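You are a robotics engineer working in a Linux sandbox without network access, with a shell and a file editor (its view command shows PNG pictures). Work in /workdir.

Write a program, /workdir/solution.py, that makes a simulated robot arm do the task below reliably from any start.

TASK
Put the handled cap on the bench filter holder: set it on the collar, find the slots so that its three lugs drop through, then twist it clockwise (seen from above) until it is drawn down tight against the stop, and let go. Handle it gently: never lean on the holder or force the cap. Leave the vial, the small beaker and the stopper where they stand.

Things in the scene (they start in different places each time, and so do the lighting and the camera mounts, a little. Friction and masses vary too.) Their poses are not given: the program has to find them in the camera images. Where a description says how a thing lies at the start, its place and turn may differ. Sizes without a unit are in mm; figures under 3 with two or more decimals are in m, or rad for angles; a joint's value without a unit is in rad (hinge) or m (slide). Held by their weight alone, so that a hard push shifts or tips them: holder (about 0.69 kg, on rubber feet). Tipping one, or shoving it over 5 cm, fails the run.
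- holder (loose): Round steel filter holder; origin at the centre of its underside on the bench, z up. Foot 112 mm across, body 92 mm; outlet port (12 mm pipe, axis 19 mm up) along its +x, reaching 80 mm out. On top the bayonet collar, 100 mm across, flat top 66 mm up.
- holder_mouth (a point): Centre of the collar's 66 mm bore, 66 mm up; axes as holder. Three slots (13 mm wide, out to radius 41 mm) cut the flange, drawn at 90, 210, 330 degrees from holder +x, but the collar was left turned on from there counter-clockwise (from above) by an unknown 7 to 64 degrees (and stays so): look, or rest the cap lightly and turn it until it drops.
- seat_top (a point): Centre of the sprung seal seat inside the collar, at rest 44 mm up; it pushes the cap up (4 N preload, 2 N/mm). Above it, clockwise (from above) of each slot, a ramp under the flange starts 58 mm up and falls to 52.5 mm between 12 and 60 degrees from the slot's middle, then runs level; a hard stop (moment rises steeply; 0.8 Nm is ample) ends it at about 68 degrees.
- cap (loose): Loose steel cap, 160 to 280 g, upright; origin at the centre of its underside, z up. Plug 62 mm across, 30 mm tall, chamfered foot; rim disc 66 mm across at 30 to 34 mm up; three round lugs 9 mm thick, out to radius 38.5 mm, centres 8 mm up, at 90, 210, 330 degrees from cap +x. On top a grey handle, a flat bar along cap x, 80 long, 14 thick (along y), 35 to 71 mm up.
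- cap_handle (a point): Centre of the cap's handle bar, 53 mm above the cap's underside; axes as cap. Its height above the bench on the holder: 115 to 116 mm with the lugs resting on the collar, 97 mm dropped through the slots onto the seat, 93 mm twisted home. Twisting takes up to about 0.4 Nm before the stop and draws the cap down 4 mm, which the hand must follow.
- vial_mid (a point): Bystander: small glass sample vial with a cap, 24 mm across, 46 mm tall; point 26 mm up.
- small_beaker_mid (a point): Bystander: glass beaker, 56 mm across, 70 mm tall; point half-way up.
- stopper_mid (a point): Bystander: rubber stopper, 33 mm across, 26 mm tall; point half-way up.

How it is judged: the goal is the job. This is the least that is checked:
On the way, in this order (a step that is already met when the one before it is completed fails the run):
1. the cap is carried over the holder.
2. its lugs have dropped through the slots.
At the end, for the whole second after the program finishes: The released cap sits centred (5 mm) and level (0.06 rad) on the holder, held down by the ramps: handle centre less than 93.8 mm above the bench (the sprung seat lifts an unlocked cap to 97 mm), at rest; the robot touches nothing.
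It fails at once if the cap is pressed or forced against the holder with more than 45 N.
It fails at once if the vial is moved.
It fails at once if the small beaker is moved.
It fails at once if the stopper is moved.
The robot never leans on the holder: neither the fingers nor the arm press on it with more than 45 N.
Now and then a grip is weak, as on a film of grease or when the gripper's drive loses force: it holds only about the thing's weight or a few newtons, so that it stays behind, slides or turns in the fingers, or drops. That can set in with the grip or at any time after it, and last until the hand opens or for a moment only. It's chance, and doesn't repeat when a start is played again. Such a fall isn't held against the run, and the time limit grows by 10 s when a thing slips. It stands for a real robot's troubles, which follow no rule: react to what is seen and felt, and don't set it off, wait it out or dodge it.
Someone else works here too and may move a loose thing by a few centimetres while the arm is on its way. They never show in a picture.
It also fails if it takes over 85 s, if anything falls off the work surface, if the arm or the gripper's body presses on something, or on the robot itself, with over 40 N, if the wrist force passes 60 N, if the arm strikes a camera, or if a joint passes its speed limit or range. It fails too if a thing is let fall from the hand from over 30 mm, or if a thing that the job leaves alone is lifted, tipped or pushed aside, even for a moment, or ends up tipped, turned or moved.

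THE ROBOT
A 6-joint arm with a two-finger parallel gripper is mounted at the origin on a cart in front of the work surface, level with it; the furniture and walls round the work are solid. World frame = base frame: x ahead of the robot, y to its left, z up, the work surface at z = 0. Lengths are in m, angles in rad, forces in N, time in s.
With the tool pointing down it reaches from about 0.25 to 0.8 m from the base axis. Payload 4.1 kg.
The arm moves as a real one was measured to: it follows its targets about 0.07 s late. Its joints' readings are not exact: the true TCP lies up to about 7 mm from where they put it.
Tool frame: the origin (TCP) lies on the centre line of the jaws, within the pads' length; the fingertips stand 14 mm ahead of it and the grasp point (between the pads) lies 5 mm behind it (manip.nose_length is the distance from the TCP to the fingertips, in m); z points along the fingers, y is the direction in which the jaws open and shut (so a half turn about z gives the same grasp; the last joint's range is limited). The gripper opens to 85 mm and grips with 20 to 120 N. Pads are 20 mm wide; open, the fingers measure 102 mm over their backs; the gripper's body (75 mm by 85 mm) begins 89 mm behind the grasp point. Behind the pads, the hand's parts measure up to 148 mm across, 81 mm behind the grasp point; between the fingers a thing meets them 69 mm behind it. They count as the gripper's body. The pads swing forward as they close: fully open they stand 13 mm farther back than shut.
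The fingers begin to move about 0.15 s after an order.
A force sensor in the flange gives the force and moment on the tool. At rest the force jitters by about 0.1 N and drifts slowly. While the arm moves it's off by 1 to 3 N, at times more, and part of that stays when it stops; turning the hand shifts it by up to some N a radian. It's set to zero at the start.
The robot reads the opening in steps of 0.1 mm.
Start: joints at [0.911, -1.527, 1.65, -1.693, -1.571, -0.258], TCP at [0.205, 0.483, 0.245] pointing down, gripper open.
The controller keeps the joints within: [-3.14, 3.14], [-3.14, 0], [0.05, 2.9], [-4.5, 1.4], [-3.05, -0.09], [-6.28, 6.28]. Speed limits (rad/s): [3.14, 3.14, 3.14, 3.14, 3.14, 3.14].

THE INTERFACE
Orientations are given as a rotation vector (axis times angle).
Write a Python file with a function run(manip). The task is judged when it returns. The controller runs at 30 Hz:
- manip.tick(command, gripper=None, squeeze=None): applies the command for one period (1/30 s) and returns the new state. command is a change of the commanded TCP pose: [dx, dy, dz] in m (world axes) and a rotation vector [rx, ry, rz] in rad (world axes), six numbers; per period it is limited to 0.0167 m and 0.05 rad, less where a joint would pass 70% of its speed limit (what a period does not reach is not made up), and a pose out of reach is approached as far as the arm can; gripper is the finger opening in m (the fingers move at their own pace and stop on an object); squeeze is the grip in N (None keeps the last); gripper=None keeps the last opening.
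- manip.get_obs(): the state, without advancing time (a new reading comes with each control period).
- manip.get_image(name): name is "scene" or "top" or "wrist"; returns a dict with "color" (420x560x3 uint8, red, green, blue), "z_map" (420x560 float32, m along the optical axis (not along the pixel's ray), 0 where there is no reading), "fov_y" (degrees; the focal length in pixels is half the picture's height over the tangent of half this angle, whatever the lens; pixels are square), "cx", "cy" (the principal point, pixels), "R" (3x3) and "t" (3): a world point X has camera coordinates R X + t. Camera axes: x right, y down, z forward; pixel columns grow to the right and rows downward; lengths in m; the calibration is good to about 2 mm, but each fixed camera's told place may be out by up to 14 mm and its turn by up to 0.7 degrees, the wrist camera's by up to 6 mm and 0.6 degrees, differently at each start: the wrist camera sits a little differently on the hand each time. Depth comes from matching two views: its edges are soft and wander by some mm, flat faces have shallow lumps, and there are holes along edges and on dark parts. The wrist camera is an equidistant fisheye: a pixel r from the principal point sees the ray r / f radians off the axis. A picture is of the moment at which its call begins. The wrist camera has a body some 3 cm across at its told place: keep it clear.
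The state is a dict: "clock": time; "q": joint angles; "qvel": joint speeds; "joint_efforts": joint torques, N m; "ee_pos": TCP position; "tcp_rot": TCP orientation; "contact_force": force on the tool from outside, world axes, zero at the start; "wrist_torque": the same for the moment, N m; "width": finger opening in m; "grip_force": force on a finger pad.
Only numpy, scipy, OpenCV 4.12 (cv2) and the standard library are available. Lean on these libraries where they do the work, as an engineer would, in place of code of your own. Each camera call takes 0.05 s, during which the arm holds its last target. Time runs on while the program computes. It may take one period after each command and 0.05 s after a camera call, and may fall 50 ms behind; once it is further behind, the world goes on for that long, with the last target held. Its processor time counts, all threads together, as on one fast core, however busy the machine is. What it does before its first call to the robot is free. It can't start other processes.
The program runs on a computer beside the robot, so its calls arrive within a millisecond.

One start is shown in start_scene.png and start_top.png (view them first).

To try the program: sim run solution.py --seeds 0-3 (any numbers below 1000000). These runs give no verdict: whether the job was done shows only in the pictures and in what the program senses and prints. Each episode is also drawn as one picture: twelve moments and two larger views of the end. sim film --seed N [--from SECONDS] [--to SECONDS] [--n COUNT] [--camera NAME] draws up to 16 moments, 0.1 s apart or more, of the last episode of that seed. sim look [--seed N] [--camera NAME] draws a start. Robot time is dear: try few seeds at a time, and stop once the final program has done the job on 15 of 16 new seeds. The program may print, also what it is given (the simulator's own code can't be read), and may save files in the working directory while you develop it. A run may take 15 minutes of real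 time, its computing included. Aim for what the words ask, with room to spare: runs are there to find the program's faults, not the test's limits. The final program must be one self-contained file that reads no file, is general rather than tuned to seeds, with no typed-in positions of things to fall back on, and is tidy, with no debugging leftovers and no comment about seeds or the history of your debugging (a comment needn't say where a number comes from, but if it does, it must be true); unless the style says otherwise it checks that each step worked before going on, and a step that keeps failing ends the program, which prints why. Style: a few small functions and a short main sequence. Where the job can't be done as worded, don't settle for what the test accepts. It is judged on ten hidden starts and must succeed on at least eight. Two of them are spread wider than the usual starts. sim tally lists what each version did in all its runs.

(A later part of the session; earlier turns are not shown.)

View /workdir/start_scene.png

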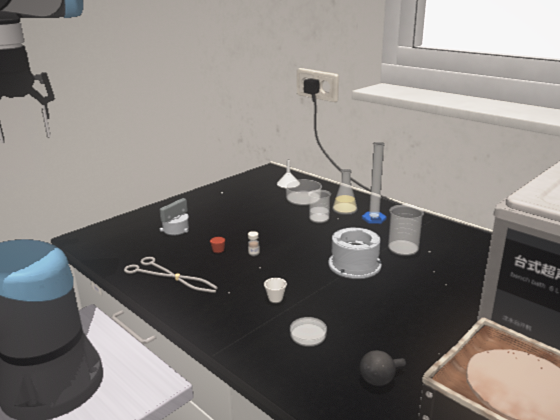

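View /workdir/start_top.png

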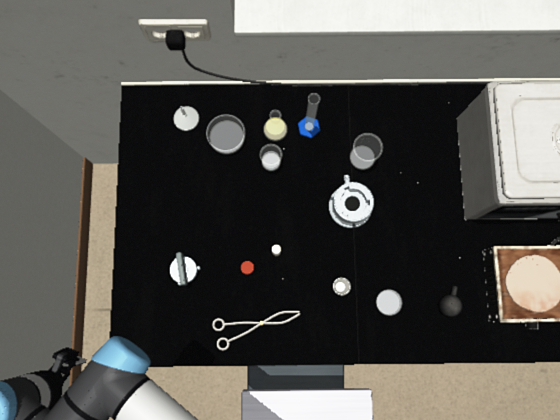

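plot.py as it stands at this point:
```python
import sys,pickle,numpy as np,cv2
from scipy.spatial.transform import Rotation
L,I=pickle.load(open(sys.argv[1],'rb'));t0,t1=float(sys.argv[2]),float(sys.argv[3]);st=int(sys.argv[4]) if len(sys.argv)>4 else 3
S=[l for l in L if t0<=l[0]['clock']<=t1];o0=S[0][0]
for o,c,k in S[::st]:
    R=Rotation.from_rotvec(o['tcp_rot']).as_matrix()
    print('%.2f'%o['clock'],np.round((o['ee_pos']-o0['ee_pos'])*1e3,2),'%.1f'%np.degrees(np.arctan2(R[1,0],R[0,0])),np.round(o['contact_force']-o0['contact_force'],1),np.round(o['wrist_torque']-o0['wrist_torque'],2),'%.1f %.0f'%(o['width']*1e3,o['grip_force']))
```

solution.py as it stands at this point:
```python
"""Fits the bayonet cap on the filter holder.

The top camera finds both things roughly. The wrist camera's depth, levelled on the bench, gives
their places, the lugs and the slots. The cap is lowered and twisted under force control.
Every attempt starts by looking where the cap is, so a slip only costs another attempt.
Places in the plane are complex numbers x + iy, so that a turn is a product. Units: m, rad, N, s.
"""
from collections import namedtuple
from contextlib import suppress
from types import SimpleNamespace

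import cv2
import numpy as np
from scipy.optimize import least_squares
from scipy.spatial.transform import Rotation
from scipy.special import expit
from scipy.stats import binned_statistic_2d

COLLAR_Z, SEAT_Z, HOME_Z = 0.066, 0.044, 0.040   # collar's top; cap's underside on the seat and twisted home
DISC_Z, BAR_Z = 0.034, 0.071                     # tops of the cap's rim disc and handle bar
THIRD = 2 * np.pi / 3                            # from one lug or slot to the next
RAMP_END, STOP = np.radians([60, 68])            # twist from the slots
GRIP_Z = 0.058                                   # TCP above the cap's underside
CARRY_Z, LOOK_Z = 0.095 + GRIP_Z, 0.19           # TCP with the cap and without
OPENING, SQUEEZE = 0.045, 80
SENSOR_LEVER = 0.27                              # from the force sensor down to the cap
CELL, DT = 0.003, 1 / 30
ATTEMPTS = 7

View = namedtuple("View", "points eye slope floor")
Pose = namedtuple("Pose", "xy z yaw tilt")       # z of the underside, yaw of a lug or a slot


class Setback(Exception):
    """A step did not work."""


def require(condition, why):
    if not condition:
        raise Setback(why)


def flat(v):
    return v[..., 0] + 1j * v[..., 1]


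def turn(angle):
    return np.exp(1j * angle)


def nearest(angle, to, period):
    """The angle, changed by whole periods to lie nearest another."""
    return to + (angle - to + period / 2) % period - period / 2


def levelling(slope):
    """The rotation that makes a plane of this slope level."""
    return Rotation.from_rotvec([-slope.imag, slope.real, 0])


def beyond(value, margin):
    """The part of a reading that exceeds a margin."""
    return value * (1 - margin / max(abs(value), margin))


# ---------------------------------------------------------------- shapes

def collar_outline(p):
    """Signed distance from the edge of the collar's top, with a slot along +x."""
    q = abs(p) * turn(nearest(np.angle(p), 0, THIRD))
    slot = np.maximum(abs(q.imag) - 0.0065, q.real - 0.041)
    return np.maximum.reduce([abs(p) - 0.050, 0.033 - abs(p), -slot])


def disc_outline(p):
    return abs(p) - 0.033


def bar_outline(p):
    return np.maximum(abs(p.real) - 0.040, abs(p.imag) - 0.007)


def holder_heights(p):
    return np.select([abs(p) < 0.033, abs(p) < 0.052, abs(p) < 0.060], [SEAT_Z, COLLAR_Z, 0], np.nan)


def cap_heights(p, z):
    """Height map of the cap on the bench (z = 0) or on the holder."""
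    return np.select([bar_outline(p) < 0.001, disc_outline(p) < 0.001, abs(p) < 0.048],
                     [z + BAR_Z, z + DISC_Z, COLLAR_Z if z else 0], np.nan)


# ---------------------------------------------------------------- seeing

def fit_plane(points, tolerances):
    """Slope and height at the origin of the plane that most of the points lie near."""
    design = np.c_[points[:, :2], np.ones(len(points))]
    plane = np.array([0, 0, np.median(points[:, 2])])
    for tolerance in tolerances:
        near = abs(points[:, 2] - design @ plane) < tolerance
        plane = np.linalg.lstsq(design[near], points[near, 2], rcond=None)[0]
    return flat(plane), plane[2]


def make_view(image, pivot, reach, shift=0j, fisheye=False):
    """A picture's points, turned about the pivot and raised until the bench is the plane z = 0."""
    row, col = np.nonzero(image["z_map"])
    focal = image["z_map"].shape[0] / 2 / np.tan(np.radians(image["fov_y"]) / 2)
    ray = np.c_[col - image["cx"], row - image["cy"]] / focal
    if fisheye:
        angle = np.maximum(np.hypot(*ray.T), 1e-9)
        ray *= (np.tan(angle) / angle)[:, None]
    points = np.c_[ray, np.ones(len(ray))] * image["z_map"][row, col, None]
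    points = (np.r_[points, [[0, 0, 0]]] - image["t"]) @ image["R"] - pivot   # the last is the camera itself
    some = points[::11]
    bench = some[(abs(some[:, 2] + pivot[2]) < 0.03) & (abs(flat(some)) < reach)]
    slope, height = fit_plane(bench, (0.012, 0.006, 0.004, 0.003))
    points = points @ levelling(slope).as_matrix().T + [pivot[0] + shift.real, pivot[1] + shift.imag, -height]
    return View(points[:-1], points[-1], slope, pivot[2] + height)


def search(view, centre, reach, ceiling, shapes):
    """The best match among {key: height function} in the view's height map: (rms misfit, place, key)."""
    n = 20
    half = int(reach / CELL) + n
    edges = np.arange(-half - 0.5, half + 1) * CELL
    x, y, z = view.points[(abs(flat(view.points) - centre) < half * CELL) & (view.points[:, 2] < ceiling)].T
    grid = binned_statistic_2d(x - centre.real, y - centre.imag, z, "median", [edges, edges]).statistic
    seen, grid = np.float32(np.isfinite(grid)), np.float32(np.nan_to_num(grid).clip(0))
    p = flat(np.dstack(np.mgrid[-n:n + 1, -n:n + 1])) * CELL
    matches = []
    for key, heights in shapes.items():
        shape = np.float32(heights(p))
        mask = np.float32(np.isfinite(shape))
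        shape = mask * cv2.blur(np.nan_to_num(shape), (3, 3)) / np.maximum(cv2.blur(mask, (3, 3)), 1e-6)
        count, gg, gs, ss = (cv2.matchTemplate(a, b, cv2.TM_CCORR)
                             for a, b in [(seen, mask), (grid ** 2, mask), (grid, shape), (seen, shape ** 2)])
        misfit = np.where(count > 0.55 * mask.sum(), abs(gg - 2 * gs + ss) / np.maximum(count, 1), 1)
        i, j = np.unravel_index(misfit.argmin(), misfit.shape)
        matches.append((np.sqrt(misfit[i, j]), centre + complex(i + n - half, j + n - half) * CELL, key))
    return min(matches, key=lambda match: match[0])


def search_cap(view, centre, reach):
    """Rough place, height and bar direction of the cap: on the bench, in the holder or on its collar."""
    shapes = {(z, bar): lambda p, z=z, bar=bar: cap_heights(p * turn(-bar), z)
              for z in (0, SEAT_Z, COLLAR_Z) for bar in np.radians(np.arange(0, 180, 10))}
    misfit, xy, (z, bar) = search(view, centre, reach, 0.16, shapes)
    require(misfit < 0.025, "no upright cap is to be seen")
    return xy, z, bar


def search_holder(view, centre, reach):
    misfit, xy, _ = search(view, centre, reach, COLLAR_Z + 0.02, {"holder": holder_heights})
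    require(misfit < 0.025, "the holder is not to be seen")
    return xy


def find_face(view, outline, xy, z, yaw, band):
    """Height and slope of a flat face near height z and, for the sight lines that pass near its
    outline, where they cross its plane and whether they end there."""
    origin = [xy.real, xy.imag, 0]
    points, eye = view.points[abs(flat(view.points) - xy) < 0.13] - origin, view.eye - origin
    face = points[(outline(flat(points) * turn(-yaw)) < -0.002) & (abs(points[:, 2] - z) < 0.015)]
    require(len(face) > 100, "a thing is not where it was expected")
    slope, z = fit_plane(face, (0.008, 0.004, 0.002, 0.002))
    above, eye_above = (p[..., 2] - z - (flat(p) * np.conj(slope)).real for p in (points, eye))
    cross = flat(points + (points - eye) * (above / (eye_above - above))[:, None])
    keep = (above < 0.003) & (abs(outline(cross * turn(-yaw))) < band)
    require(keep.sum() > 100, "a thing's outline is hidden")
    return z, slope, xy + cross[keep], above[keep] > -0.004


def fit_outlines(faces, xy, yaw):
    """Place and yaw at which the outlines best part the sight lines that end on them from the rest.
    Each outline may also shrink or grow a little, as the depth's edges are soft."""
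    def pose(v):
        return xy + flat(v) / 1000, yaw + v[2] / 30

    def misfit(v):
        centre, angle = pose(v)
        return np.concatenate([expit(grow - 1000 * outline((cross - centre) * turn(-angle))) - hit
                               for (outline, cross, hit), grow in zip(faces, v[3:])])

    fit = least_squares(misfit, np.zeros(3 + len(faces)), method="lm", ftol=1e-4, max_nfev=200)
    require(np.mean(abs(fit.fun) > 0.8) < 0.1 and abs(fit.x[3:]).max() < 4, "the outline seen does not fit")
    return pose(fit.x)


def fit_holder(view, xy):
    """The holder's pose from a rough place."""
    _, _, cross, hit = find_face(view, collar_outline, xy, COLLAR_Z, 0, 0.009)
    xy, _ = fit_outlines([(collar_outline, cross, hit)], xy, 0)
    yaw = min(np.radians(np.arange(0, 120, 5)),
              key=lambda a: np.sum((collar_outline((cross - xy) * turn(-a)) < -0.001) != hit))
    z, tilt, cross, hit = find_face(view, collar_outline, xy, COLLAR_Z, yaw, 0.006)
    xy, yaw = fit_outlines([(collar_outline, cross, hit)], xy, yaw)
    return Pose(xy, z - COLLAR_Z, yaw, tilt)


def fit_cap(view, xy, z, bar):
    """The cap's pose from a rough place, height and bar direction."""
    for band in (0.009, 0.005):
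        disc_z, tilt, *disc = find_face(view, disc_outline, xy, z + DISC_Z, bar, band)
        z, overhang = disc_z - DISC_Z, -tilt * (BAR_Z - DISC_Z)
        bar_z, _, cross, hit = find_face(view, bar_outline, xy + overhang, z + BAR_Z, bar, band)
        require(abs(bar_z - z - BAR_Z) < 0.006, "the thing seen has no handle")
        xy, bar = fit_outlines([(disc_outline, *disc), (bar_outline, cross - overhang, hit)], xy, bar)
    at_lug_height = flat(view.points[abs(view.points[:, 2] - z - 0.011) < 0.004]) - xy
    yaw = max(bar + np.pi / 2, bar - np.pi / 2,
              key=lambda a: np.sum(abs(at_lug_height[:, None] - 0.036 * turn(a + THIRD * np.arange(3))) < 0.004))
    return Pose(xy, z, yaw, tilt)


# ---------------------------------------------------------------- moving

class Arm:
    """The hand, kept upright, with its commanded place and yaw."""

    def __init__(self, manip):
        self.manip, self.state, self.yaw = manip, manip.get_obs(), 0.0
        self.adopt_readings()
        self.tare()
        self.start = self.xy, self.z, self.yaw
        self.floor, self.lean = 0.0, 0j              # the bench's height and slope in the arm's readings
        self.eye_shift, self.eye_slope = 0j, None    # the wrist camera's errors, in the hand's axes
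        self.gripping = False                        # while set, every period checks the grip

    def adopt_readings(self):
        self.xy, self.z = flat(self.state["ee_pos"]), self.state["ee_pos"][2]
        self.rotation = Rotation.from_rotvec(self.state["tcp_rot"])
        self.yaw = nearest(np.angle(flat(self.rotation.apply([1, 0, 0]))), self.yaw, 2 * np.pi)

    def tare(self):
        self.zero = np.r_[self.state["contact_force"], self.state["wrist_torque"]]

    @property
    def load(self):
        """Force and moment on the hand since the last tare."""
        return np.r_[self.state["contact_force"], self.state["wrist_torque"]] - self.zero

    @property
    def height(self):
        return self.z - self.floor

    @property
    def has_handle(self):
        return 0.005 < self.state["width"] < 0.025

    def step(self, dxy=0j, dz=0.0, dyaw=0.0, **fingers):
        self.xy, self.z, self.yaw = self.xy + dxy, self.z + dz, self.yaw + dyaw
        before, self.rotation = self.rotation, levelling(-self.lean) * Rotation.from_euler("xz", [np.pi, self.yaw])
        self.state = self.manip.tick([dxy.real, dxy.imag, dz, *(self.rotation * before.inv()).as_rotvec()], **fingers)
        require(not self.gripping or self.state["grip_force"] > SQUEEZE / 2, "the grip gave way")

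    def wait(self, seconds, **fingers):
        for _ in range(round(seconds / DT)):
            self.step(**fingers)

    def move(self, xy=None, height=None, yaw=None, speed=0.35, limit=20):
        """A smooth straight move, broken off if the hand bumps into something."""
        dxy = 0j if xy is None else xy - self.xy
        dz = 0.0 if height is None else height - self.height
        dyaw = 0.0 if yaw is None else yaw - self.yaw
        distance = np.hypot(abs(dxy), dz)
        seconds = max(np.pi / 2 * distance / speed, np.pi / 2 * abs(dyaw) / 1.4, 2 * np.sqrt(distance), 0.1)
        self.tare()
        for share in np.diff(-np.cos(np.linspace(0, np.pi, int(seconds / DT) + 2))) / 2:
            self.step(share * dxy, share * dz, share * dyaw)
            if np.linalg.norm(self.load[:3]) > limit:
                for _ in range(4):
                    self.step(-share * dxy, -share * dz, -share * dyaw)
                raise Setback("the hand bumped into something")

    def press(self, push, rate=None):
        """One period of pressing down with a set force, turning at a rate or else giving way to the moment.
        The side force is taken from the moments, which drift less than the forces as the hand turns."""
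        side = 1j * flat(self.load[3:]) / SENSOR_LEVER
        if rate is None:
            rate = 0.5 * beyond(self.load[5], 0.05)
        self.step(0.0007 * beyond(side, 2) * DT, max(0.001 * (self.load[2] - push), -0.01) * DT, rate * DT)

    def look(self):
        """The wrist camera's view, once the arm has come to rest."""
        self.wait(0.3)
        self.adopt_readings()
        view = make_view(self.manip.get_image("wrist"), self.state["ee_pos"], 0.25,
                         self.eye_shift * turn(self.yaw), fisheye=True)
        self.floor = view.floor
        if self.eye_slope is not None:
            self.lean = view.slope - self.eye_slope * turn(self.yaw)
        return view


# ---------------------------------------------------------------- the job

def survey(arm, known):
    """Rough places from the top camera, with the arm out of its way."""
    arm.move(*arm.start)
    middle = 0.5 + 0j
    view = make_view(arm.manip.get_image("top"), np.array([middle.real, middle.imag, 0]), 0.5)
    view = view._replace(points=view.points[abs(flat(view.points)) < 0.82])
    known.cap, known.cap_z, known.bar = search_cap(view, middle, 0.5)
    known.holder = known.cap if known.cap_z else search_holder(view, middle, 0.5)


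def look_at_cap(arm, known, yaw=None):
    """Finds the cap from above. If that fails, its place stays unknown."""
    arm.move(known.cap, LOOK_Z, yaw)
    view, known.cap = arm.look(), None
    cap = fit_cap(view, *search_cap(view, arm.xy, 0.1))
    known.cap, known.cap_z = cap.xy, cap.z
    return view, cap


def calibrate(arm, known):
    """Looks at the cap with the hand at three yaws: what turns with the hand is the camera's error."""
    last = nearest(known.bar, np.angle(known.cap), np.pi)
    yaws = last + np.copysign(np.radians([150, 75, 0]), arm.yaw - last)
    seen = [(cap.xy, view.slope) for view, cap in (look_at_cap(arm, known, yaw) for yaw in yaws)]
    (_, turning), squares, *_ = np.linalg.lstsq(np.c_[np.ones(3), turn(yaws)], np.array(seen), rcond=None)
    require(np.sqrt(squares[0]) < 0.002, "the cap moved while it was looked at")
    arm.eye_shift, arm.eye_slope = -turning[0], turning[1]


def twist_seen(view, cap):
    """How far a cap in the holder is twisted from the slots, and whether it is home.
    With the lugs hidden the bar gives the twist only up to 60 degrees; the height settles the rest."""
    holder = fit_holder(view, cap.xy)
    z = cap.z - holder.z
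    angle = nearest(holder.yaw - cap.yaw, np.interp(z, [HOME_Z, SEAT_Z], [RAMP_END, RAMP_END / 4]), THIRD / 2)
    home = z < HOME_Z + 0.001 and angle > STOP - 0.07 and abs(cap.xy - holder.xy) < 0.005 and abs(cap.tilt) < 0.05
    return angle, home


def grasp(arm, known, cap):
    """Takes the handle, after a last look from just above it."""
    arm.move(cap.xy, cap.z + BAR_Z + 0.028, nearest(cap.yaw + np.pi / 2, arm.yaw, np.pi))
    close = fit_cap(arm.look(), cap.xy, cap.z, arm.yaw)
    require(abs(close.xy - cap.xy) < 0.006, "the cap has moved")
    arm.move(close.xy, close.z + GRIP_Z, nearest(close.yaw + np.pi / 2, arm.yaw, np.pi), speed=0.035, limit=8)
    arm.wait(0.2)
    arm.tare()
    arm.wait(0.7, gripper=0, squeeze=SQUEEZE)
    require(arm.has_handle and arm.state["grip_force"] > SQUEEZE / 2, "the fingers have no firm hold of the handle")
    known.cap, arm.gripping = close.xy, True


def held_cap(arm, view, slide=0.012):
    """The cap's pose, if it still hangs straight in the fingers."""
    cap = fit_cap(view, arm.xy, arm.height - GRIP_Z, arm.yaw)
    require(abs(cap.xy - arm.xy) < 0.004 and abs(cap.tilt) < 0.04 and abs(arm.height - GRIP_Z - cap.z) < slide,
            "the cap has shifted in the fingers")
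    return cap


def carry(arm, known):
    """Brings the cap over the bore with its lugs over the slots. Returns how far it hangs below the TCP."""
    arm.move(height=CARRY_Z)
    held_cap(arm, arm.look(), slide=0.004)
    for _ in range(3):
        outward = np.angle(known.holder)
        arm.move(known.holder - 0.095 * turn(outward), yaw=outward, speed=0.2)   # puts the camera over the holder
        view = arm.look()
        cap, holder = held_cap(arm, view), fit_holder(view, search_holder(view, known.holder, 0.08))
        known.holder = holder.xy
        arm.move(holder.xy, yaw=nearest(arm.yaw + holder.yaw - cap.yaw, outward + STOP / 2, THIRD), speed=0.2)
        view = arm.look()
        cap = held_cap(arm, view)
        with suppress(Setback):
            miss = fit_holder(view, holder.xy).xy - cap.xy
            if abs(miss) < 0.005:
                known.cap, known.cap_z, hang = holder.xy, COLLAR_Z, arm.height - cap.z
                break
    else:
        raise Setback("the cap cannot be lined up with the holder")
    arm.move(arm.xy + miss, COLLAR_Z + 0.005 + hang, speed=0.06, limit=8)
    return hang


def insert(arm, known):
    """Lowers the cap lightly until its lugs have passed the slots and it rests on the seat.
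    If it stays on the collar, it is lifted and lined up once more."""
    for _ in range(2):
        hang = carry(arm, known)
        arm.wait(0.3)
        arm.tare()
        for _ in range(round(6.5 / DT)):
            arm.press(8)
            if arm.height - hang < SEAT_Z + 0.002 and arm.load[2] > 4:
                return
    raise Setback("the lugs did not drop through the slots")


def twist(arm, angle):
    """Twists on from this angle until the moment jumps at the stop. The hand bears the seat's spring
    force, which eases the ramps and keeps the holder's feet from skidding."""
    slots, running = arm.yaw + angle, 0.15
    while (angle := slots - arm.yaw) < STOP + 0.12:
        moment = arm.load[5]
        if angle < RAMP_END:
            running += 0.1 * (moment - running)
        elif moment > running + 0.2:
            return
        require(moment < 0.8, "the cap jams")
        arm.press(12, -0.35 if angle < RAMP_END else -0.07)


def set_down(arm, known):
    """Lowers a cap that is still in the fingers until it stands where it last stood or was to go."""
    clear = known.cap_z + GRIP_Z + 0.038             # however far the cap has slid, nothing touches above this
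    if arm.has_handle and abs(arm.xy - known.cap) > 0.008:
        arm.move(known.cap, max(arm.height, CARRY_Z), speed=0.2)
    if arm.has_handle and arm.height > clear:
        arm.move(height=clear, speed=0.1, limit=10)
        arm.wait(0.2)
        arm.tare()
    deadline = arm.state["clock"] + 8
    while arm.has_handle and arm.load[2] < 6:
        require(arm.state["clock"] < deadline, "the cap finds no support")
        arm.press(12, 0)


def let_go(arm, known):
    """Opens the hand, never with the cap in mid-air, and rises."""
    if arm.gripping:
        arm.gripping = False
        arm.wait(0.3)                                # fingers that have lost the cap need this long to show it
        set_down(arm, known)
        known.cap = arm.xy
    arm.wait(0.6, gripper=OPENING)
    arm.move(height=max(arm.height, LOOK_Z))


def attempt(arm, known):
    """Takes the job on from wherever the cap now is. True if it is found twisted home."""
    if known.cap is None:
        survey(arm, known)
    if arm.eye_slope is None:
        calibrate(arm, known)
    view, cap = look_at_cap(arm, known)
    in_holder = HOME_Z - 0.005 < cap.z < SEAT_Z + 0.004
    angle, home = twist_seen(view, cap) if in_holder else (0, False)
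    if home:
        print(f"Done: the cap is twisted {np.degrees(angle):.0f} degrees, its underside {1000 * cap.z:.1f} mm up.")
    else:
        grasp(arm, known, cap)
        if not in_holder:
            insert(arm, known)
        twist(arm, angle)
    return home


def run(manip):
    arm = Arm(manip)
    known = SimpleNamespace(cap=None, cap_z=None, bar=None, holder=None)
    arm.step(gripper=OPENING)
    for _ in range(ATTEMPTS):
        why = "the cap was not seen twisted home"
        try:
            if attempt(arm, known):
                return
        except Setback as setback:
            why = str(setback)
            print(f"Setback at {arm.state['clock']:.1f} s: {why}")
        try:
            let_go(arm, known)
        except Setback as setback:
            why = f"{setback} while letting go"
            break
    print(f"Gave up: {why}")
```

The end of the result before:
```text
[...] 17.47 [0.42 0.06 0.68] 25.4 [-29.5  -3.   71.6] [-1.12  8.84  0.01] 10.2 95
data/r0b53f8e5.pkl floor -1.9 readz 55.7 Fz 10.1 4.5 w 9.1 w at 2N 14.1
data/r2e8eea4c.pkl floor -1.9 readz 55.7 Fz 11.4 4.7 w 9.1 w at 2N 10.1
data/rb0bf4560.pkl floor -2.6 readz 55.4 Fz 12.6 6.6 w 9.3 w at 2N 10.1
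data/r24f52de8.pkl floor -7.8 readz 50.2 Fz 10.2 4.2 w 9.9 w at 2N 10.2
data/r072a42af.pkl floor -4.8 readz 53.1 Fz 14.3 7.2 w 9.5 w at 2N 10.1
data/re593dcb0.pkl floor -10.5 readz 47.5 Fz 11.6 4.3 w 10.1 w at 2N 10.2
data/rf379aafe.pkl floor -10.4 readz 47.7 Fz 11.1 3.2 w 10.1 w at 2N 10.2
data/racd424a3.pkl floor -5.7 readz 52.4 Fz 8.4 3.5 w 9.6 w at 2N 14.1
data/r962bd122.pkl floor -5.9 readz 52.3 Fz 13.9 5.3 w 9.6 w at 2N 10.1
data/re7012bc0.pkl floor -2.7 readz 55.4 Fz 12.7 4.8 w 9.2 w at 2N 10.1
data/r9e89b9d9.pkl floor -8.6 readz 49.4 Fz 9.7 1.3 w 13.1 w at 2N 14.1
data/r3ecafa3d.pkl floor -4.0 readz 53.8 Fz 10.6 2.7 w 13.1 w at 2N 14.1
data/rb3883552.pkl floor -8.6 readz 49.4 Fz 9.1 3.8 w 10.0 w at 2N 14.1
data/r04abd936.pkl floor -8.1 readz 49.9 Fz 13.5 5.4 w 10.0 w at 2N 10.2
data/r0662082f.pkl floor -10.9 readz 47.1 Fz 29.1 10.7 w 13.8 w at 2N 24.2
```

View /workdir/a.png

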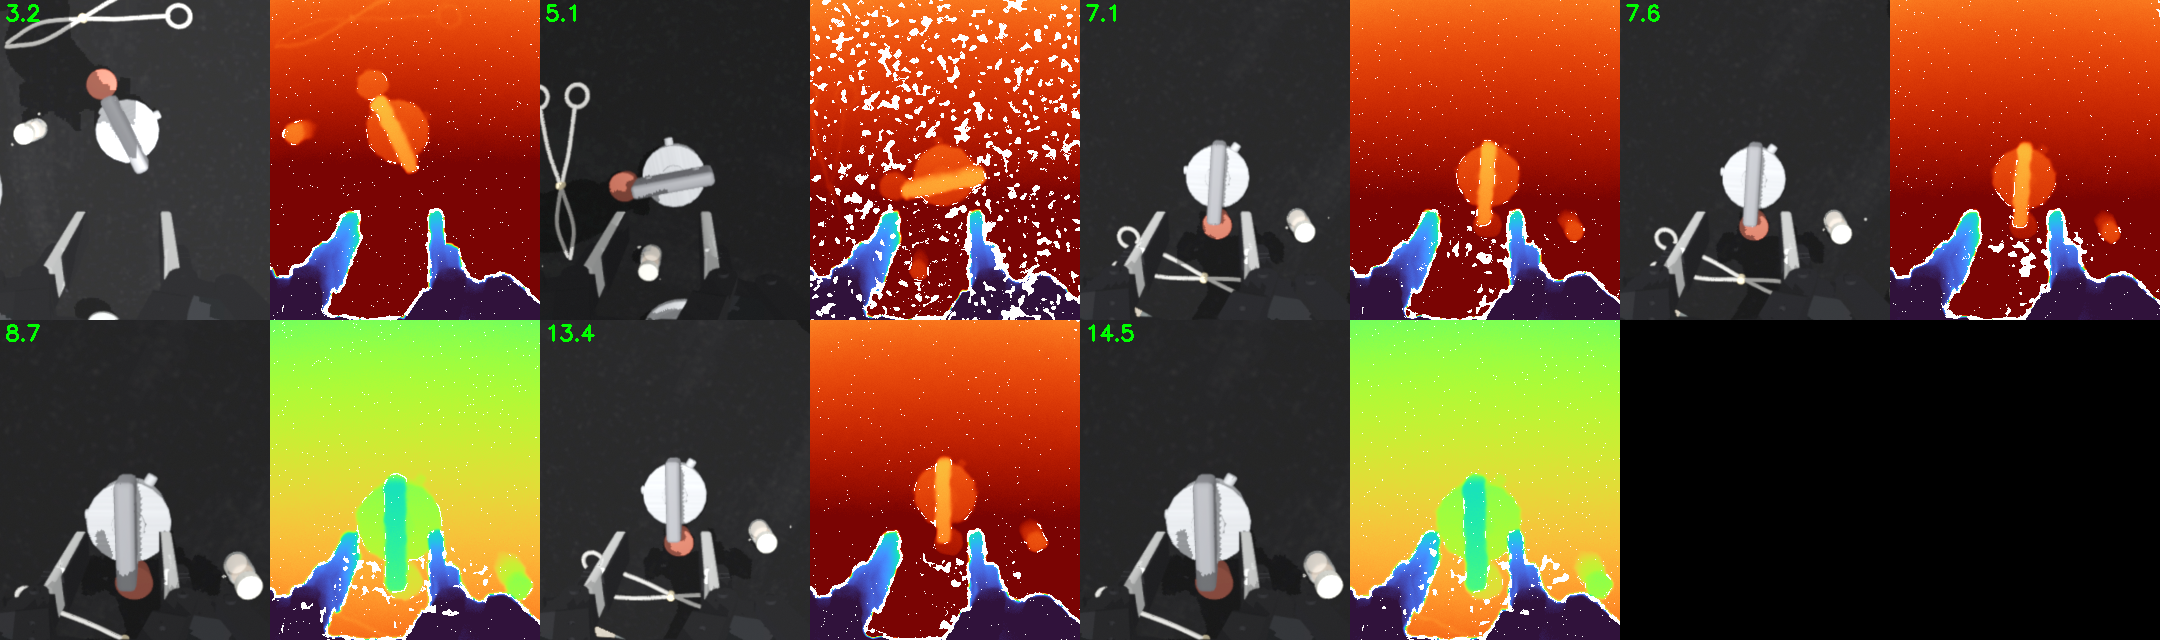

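```bash
cd /workdir; python3 - <<'E'
s=open('solution.py').read()
def rep(a,b):
    global s
    assert a in s,a; s=s.replace(a,b)
rep('''1.4, 2 * np.sqrt(distance), 0.1)
        self.tare()
''','''1.4, 2 * np.sqrt(distance), 0.1)
''')
rep('''            if np.linalg.norm(self.load[:3]) > limit:
''','''            if -self.load[:3] @ [dxy.real, dxy.imag, dz] > limit * distance:
''')
rep('broken off if the hand bumps into something.','broken off if a force over the limit opposes it.')
rep('''        """The wrist camera's view, once the arm has come to rest."""
        self.wait(0.3)
        self.adopt_readings()
''','''        """The wrist camera's view, once the arm has come to rest clear of everything."""
        self.wait(0.3)
        self.adopt_readings()
        self.tare()
''')
rep('''        self.floor = view.floor
''','''        self.floor = view.floor / 2                  # arm and camera both misjudge the hand's height: take the mean
''')
open('solution.py','w').write(s)
E
python3 mk.py; sim run dev.py --seeds 102 | grep -v '   search'| tee /tmp/o; f=$(grep -o 'data/r.*pkl' /tmp/o); python3 plot.py $f 10.8 11.9 2;  python3 mk.py f1.py; sim run dev.py --seeds 0 | grep -v '   search'
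```

```text
seed 102: ran (29.27 s, 1.64 s of it while the program computed)
  peaks (forces smoothed over 0.04 s; joint_speed as a share of its limit): {'wrist_N': 11.43, 'joint_speed': 0.64}; upsets: ['cap was moved 26 mm at 2.2 s']
  printed:
       calibrate (np.complex128(-2.5+0.4j), np.complex128(0.0003-0.0049j))
       held_cap 438.2 160.8 z94.6 yaw115.4 tilt0.003 off (0.3+0.2j) hang 58.3
       held_cap 432.7 -41.7 z94.4 yaw83.8 tilt0.006 off (0.3+0.1j) hang 58.4
       fit_holder 507.9 -59.2 z0.2 yaw98.3 tilt0.000
       held_cap 507.8 -59.2 z94.8 yaw98.6 tilt0.007 off (-0+0.1j) hang 58.2
       fit_holder 508.2 -58.6 z0.3 yaw99.2 tilt0.004
       insert (None, 20.7, np.float64(44.0), array([-1.11,  1.84,  4.66,  0.2 ,  0.33,  0.01]))
       twist (25.8, np.float64(68.9), array([ 0.13,  0.54, 12.8 ,  0.03,  0.3 ,  0.31]))
       fit_holder 509.0 -59.0 z0.2 yaw98.9 tilt0.002
       twist_seen (np.float64(67.8), np.True_, '509.6 -58.4 z40.7 yaw91.1 tilt0.004')
    Done: the cap is twisted 68 degrees, its underside 40.7 mm up.
    LOG data/r5521bf51.pkl
seed 102 drawn, picture: /workdir/pics/film_32_102.png
1 run
10.82 [0. 0. 0.] 25.5 [0. 0. 0.] [0. 0. 0.] 45.1 0
10.89 [-0.02  0.   -0.63] 25.5 [-0.1  0.4  0.3] [ 0.01 -0.    0.01] 45.1 0
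10.96 [-0.02 -0.01 -0.98] 25.5 [-0.4  0.4 -0. ] [ 0.   -0.    0.02] 45.1 0
11.03 [-0.02 -0.   -1.11] 25.5 [-0.4  0.5  0.5] [0.   0.   0.02] 45.1 0
11.09 [-0.02  0.   -1.12] 25.5 [-0.   0.5  0.6] [ 0.01 -0.01  0.01] 45.1 0
11.16 [-0.  -0.  -1.1] 25.5 [-0.3  0.4  0.4] [-0.   -0.    0.01] 45.1 0
11.22 [-0.01 -0.01 -1.11] 25.5 [-0.3  0.4  0.7] [-0.   -0.    0.01] 45.1 0
11.29 [-0.   -0.01 -1.1 ] 25.5 [-0.2  0.6  0.6] [0.   0.   0.02] 45.1 0
11.36 [ 0.01 -0.   -1.09] 25.5 [-0.2  0.4  0.7] [ 0.   -0.02  0.01] 39.0 0
11.43 [-0.   0.  -1.1] 25.5 [-0.4  0.6  0.7] [ 0.01 -0.01 -0.  ] 29.1 0
11.49 [ 0.   -0.01 -1.1 ] 25.5 [-0.3  0.5  0.5] [ 0.   -0.01  0.01] 19.1 0
11.56 [ 0.13  0.04 -0.85] 25.5 [-8.8 -0.6 19.2] [-0.22  2.4   0.03] 10.1 72
11.62 [ 0.12  0.04 -0.74] 25.5 [-4.9  0.3  9.3] [-0.1   1.26  0.02] 9.6 81
11.69 [ 0.12  0.04 -0.74] 25.5 [-4.9  0.5  9.4] [-0.07  1.23  0.02] 9.6 81
11.76 [ 0.13  0.04 -0.73] 25.5 [-4.7  0.1  9. ] [-0.1   1.24  0.03] 9.6 81
11.82 [ 0.12  0.05 -0.73] 25.5 [-5.2  0.2  9. ] [-0.08  1.22  0.03] 9.6 81
11.89 [ 0.11  0.04 -0.71] 25.5 [-4.   0.3  6.5] [-0.05  0.95  0.02] 9.6 81
seed 0: ran (55.33 s, 2.38 s of it while the program computed)
  peaks (forces smoothed over 0.04 s; joint_speed as a share of its limit): {'wrist_N': 12.98, 'joint_speed': 0.43}
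  printed:
       calibrate (np.complex128(2+2.5j), np.complex128(-0.0021+0.0084j))
       held_cap 621.1 197.7 z93.5 yaw56.7 tilt0.005 off (-0.1+0.3j) hang 58.9
    FAKE carry
    Setback at 14.2 s: the grip gave way
       held_cap 621.7 197.6 z93.5 yaw11.1 tilt0.006 off (0.1+0.2j) hang 59.0
       held_cap 453.4 -10.0 z92.9 yaw88.4 tilt0.003 off (0.4-0.1j) hang 59.3
       fit_holder 532.9 -16.3 z-0.3 yaw10.8 tilt0.001
       held_cap 533.0 -16.3 z93.1 yaw11.4 tilt0.006 off (0.1+0.1j) hang 59.2
       fit_holder 533.9 -16.1 z-0.4 yaw12.1 tilt0.002
    FAKE press
    Setback at 33.7 s: the grip gave way
       fit_holder 534.7 -15.9 z-0.4 yaw11.9 tilt0.001
       twist_seen (np.float64(0.3), np.False_, '533.8 -16.8 z43.6 yaw11.6 tilt0.002')
    FAKE twist
    Setback at 43.8 s: the grip gave way
       fit_holder 534.6 -15.8 z-0.4 yaw11.3 tilt0.003
       twist_seen (np.float64(45.9), np.False_, '534.9 -17.3 z41.2 yaw25.3 tilt0.006')
       twist (51.8, np.float64(25.9), array([-2.83, -2.35, 12.54,  0.11,  0.8 ,  0.28]))
       fit_holder 534.4 -15.7 z-0.4 yaw11.8 tilt0.001
       twist_seen (np.float64(66.8), np.True_, '535.2 -17.1 z39.8 yaw5.1 tilt0.002')
    Done: the cap is twisted 67 degrees, its underside 39.8 mm up.
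    LOG data/r77e6061c.pkl
seed 0 drawn, picture: /workdir/pics/film_33_0.png
1 run
```

```bash
cd /workdir; sim run solution.py --seeds 200-207 | grep -v -e drawn -e printed
```

```text
seed 200: ran (28.82 s, 0.65 s of it while the program computed)
  peaks (forces smoothed over 0.04 s; joint_speed as a share of its limit): {'wrist_N': 11.23, 'joint_speed': 0.63}
    Done: the cap is twisted 68 degrees, its underside 40.5 mm up.
seed 201: ran (47.22 s, 1.25 s of it while the program computed)
  peaks (forces smoothed over 0.04 s; joint_speed as a share of its limit): {'wrist_N': 10.27, 'joint_speed': 0.57}
    Setback at 11.4 s: the fingers have no firm hold of the handle
    Setback at 17.8 s: the grip gave way
    Done: the cap is twisted 69 degrees, its underside 40.3 mm up.
seed 202: ran (29.92 s, 0.92 s of it while the program computed)
  peaks (forces smoothed over 0.04 s; joint_speed as a share of its limit): {'wrist_N': 9.27, 'joint_speed': 0.43}
    Done: the cap is twisted 68 degrees, its underside 40.7 mm up.
seed 203: ran (29.12 s, 0.62 s of it while the program computed)
  peaks (forces smoothed over 0.04 s; joint_speed as a share of its limit): {'wrist_N': 10.26, 'joint_speed': 0.43}; upsets: ['cap was moved 23 mm at 3.0 s']
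    Done: the cap is twisted 67 degrees, its underside 40.3 mm up.
seed 204: ran (30.09 s, 0.96 s of it while the program computed)
  peaks (forces smoothed over 0.04 s; joint_speed as a share of its limit): {'wrist_N': 9.29, 'joint_speed': 0.6}
    Done: the cap is twisted 66 degrees, its underside 40.1 mm up.
seed 205: ran (30.66 s, 0.86 s of it while the program computed)
  peaks (forces smoothed over 0.04 s; joint_speed as a share of its limit): {'wrist_N': 10.23, 'joint_speed': 0.61}; upsets: ['cap was moved 21 mm at 2.3 s']
    Done: the cap is twisted 69 degrees, its underside 40.3 mm up.
seed 206: ran (29.29 s, 0.69 s of it while the program computed)
  peaks (forces smoothed over 0.04 s; joint_speed as a share of its limit): {'wrist_N': 11.22, 'joint_speed': 0.54}; upsets: ['cap was moved 22 mm at 2.7 s']
    Done: the cap is twisted 67 degrees, its underside 40.4 mm up.
seed 207: ran (29.24 s, 0.94 s of it while the program computed)
  peaks (forces smoothed over 0.04 s; joint_speed as a share of its limit): {'wrist_N': 10.78, 'joint_speed': 0.44}; upsets: ['cap was moved 16 mm at 2.4 s']
    Done: the cap is twisted 67 degrees, its underside 40.5 mm up.
8 run
```

```bash
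cd /workdir; sim run solution.py --seeds 208-215 | grep -v -e printed; ls -t pics | head -20
```

```text
seed 208: ran (28.93 s, 0.87 s of it while the program computed)
  peaks (forces smoothed over 0.04 s; joint_speed as a share of its limit): {'wrist_N': 10.95, 'joint_speed': 0.56}
    Done: the cap is twisted 66 degrees, its underside 40.8 mm up.
seed 209: ran (47.83 s, 0.84 s of it while the program computed)
  peaks (forces smoothed over 0.04 s; joint_speed as a share of its limit): {'wrist_N': 12.26, 'joint_speed': 0.49}
    Setback at 13.1 s: the grip gave way
    Setback at 23.4 s: the fingers have no firm hold of the handle
    Done: the cap is twisted 68 degrees, its underside 40.5 mm up.
seed 210: ran (30.26 s, 0.82 s of it while the program computed)
  peaks (forces smoothed over 0.04 s; joint_speed as a share of its limit): {'wrist_N': 10.45, 'joint_speed': 0.48}; upsets: ['cap was moved 23 mm at 2.9 s']
    Done: the cap is twisted 67 degrees, its underside 40.7 mm up.
seed 211: ran (29.88 s, 0.62 s of it while the program computed)
  peaks (forces smoothed over 0.04 s; joint_speed as a share of its limit): {'wrist_N': 10.03, 'joint_speed': 0.58}; upsets: ['cap was moved 22 mm at 3.1 s']
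    Done: the cap is twisted 68 degrees, its underside 40.7 mm up.
seed 212: ran (30.86 s, 0.59 s of it while the program computed)
  peaks (forces smoothed over 0.04 s; joint_speed as a share of its limit): {'wrist_N': 9.73, 'joint_speed': 0.43}
    Done: the cap is twisted 68 degrees, its underside 40.7 mm up.
seed 213: ran (31.0 s, 0.7 s of it while the program computed)
  peaks (forces smoothed over 0.04 s; joint_speed as a share of its limit): {'wrist_N': 10.54, 'joint_speed': 0.43}
    Done: the cap is twisted 68 degrees, its underside 40.9 mm up.
seed 214: ran (29.23 s, 0.8 s of it while the program computed)
  peaks (forces smoothed over 0.04 s; joint_speed as a share of its limit): {'wrist_N': 10.55, 'joint_speed': 0.45}; upsets: ['cap was moved 24 mm at 1.6 s']
    Done: the cap is twisted 67 degrees, its underside 40.6 mm up.
seed 215: ran (28.77 s, 0.73 s of it while the program computed)
  peaks (forces smoothed over 0.04 s; joint_speed as a share of its limit): {'wrist_N': 10.96, 'joint_speed': 0.61}; upsets: ['cap was moved 25 mm at 2.1 s']
    Done: the cap is twisted 68 degrees, its underside 40.6 mm up.
seed 208 drawn, picture: /workdir/pics/film_49_208.png
seed 209 drawn, picture: /workdir/pics/film_49_209.png
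seed 210 drawn, picture: /workdir/pics/film_49_210.png
seed 211 drawn, picture: /workdir/pics/film_49_211.png
seed 212 drawn, picture: /workdir/pics/film_49_212.png
seed 213 drawn, picture: /workdir/pics/film_49_213.png
seed 214 drawn, picture: /workdir/pics/film_49_214.png
seed 215 drawn, picture: /workdir/pics/film_49_215.png
8 run
film_49_215.png
film_49_214.png
film_49_213.png
film_49_212.png
film_49_211.png
film_49_210.png
film_49_209.png
film_49_208.png
film_41_207.png
film_41_206.png
film_41_205.png
film_41_204.png
film_41_203.png
film_41_202.png
film_41_201.png
film_41_200.png
film_33_0.png
film_32_102.png
film_31_102.png
part_1_102.png
```

View /workdir/pics/film_49_209.png

View /workdir/pics/film_41_201.png

View /workdir/pics/film_49_213.png

```bash
cd /workdir; sim tally; wc -l solution.py; grep -n -e print -e 'open(' -e seed solution.py; python3 -m pyflakes solution.py 2>&1 | head
```

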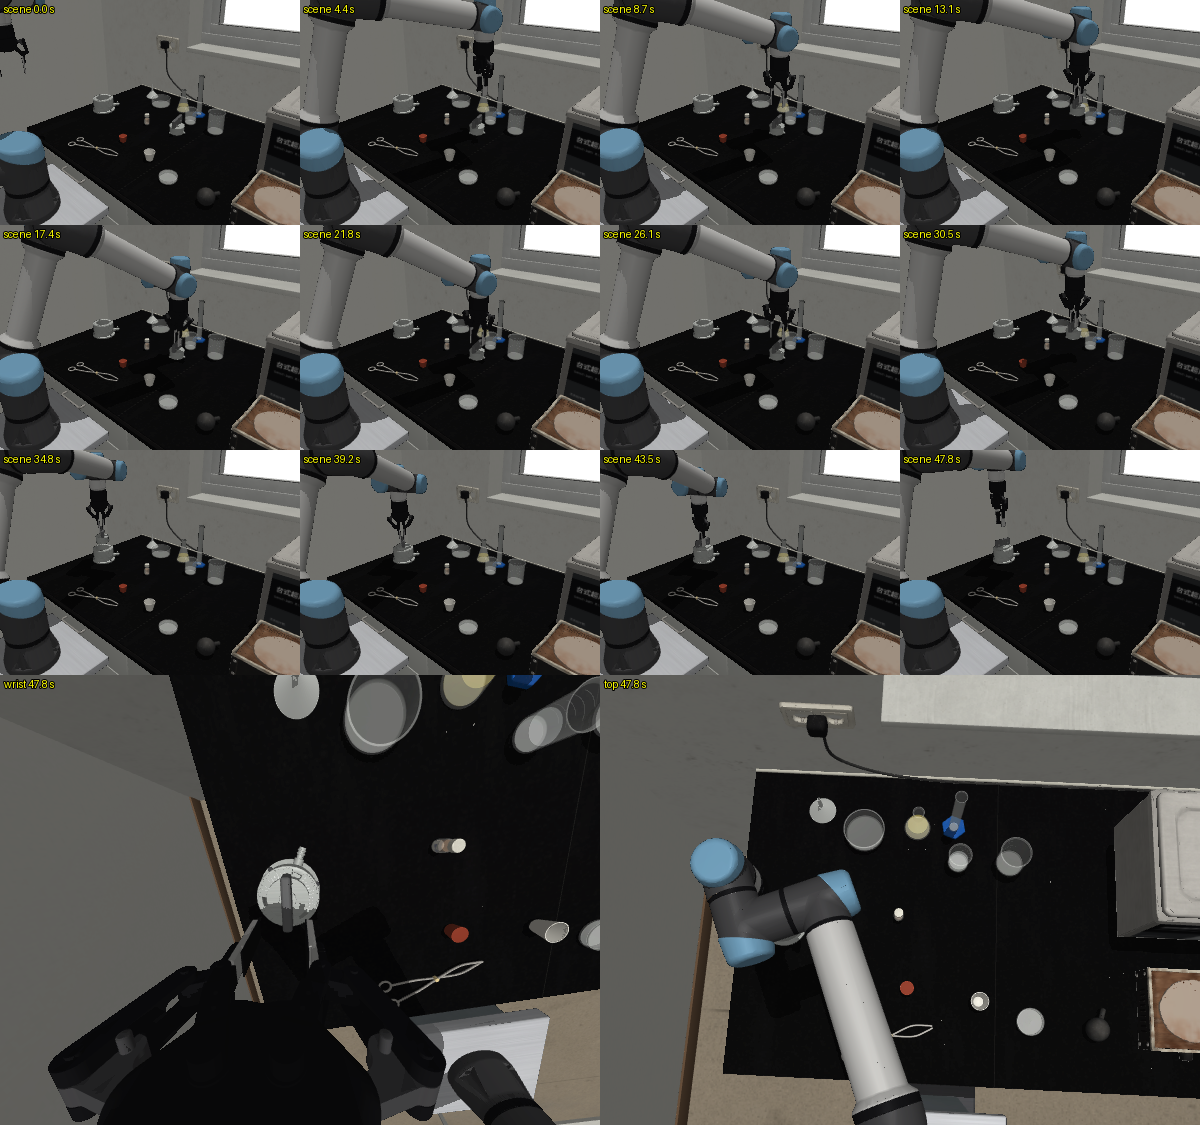

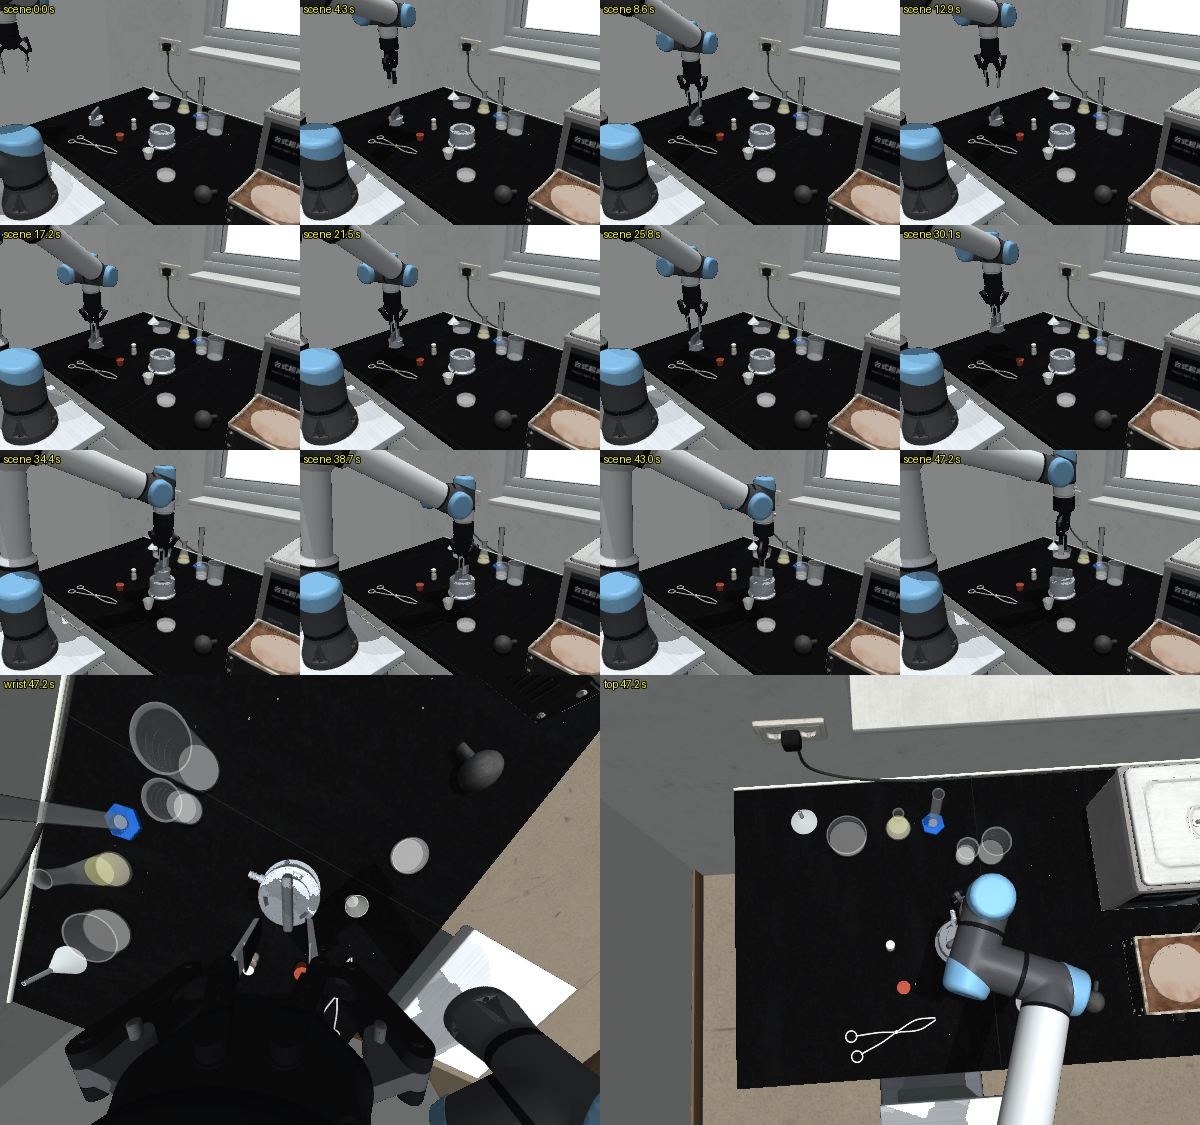

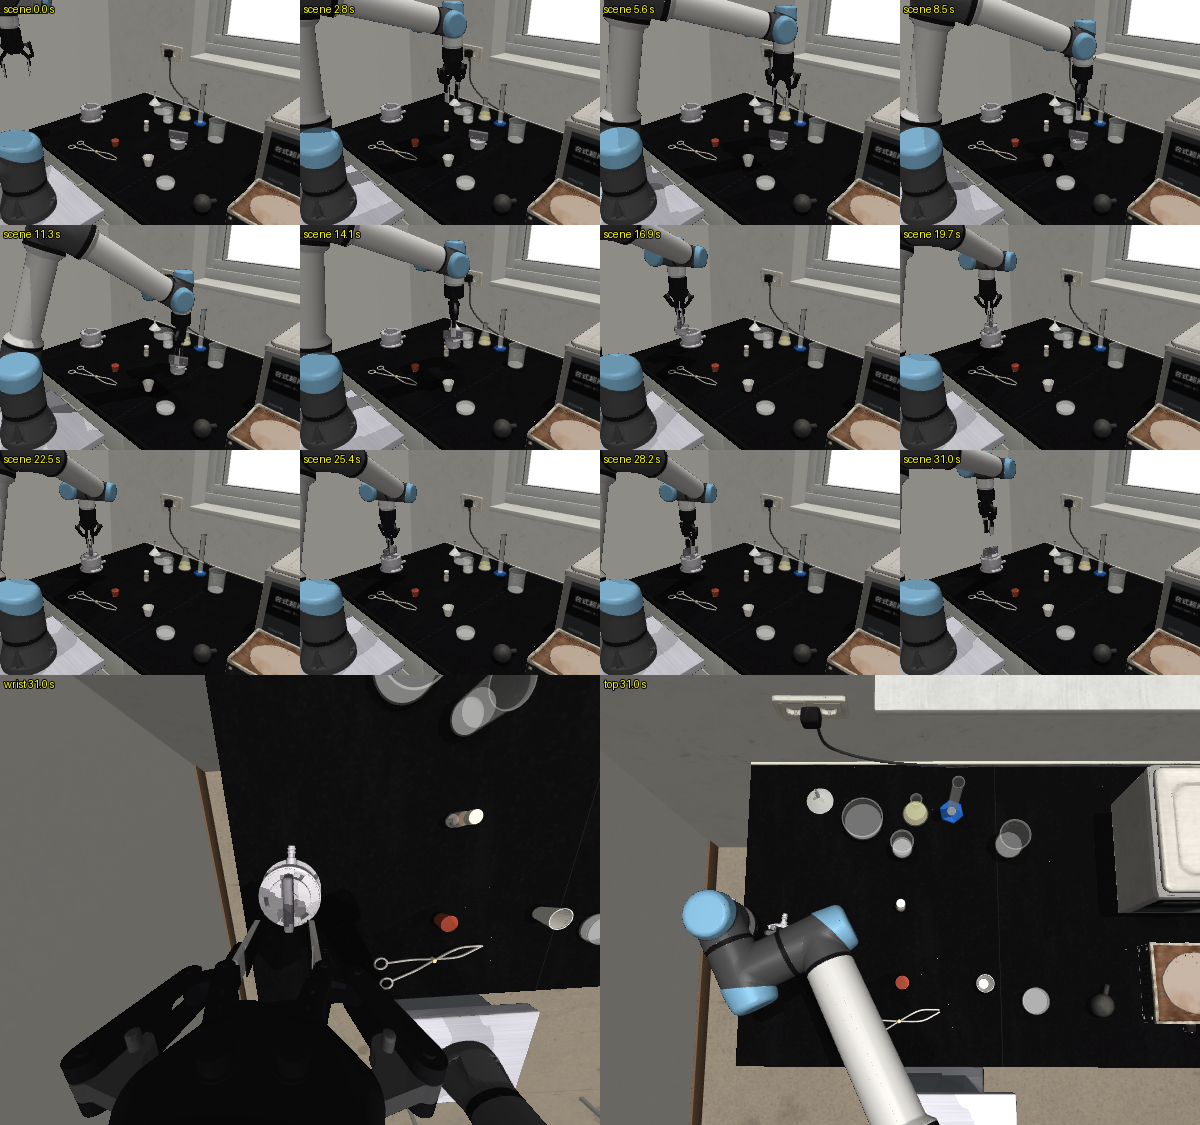

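```text
versions 1-1: 6 runs
version 2, ex1.py: 2 runs, on seeds 3-4; peak wrist force 3 N, highest fall 0 mm, largest shift of a thing to be left alone 0 mm
version 3, dev.py: 1 runs, on seeds 0; peak wrist force 6 N, highest fall 0 mm, largest shift of a thing to be left alone 0 mm
version 4, dev.py: 1 runs, on seeds 0; peak wrist force 8 N, highest fall 0 mm, largest shift of a thing to be left alone 0 mm
version 5, dev.py: 4 runs, on seeds 1-4; peak wrist force 11 N, highest fall 0 mm, largest shift of a thing to be left alone 0 mm
version 6, dev.py: 6 runs, on seeds 5-10; peak wrist force 64 N, highest fall 1 mm, largest shift of a thing to be left alone 0 mm
version 7, dev.py: 1 runs, on seeds 10; peak wrist force 12 N, highest fall 0 mm, largest shift of a thing to be left alone 0 mm
version 8, dev.py: 1 runs, on seeds 11; peak wrist force 13 N, highest fall 5 mm, largest shift of a thing to be left alone 0 mm
version 9, solution.py: 8 runs, on seeds 100-107; peak wrist force 70 N, highest fall 0 mm, largest shift of a thing to be left alone 0 mm
version 10, dev.py: 1 runs, on seeds 102; peak wrist force 68 N, highest fall 0 mm, largest shift of a thing to be left alone 0 mm
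version 11, dev.py: 1 runs, on seeds 102; peak wrist force 11 N, highest fall 0 mm, largest shift of a thing to be left alone 0 mm
version 12, dev.py: 1 runs, on seeds 0; peak wrist force 13 N, highest fall 0 mm, largest shift of a thing to be left alone 0 mm
version 13, solution.py as it stands: 16 runs, on seeds 200-215; peak wrist force 12 N, highest fall 0 mm, largest shift of a thing to be left alone 0 mm
471 solution.py
445:        print(f"Done: the cap is twisted {np.degrees(angle):.0f} degrees, its underside {1000 * cap.z:.1f} mm up.")
465:            print(f"Setback at {arm.state['clock']:.1f} s: {why}")
471:    print(f"Gave up: {why}")
```

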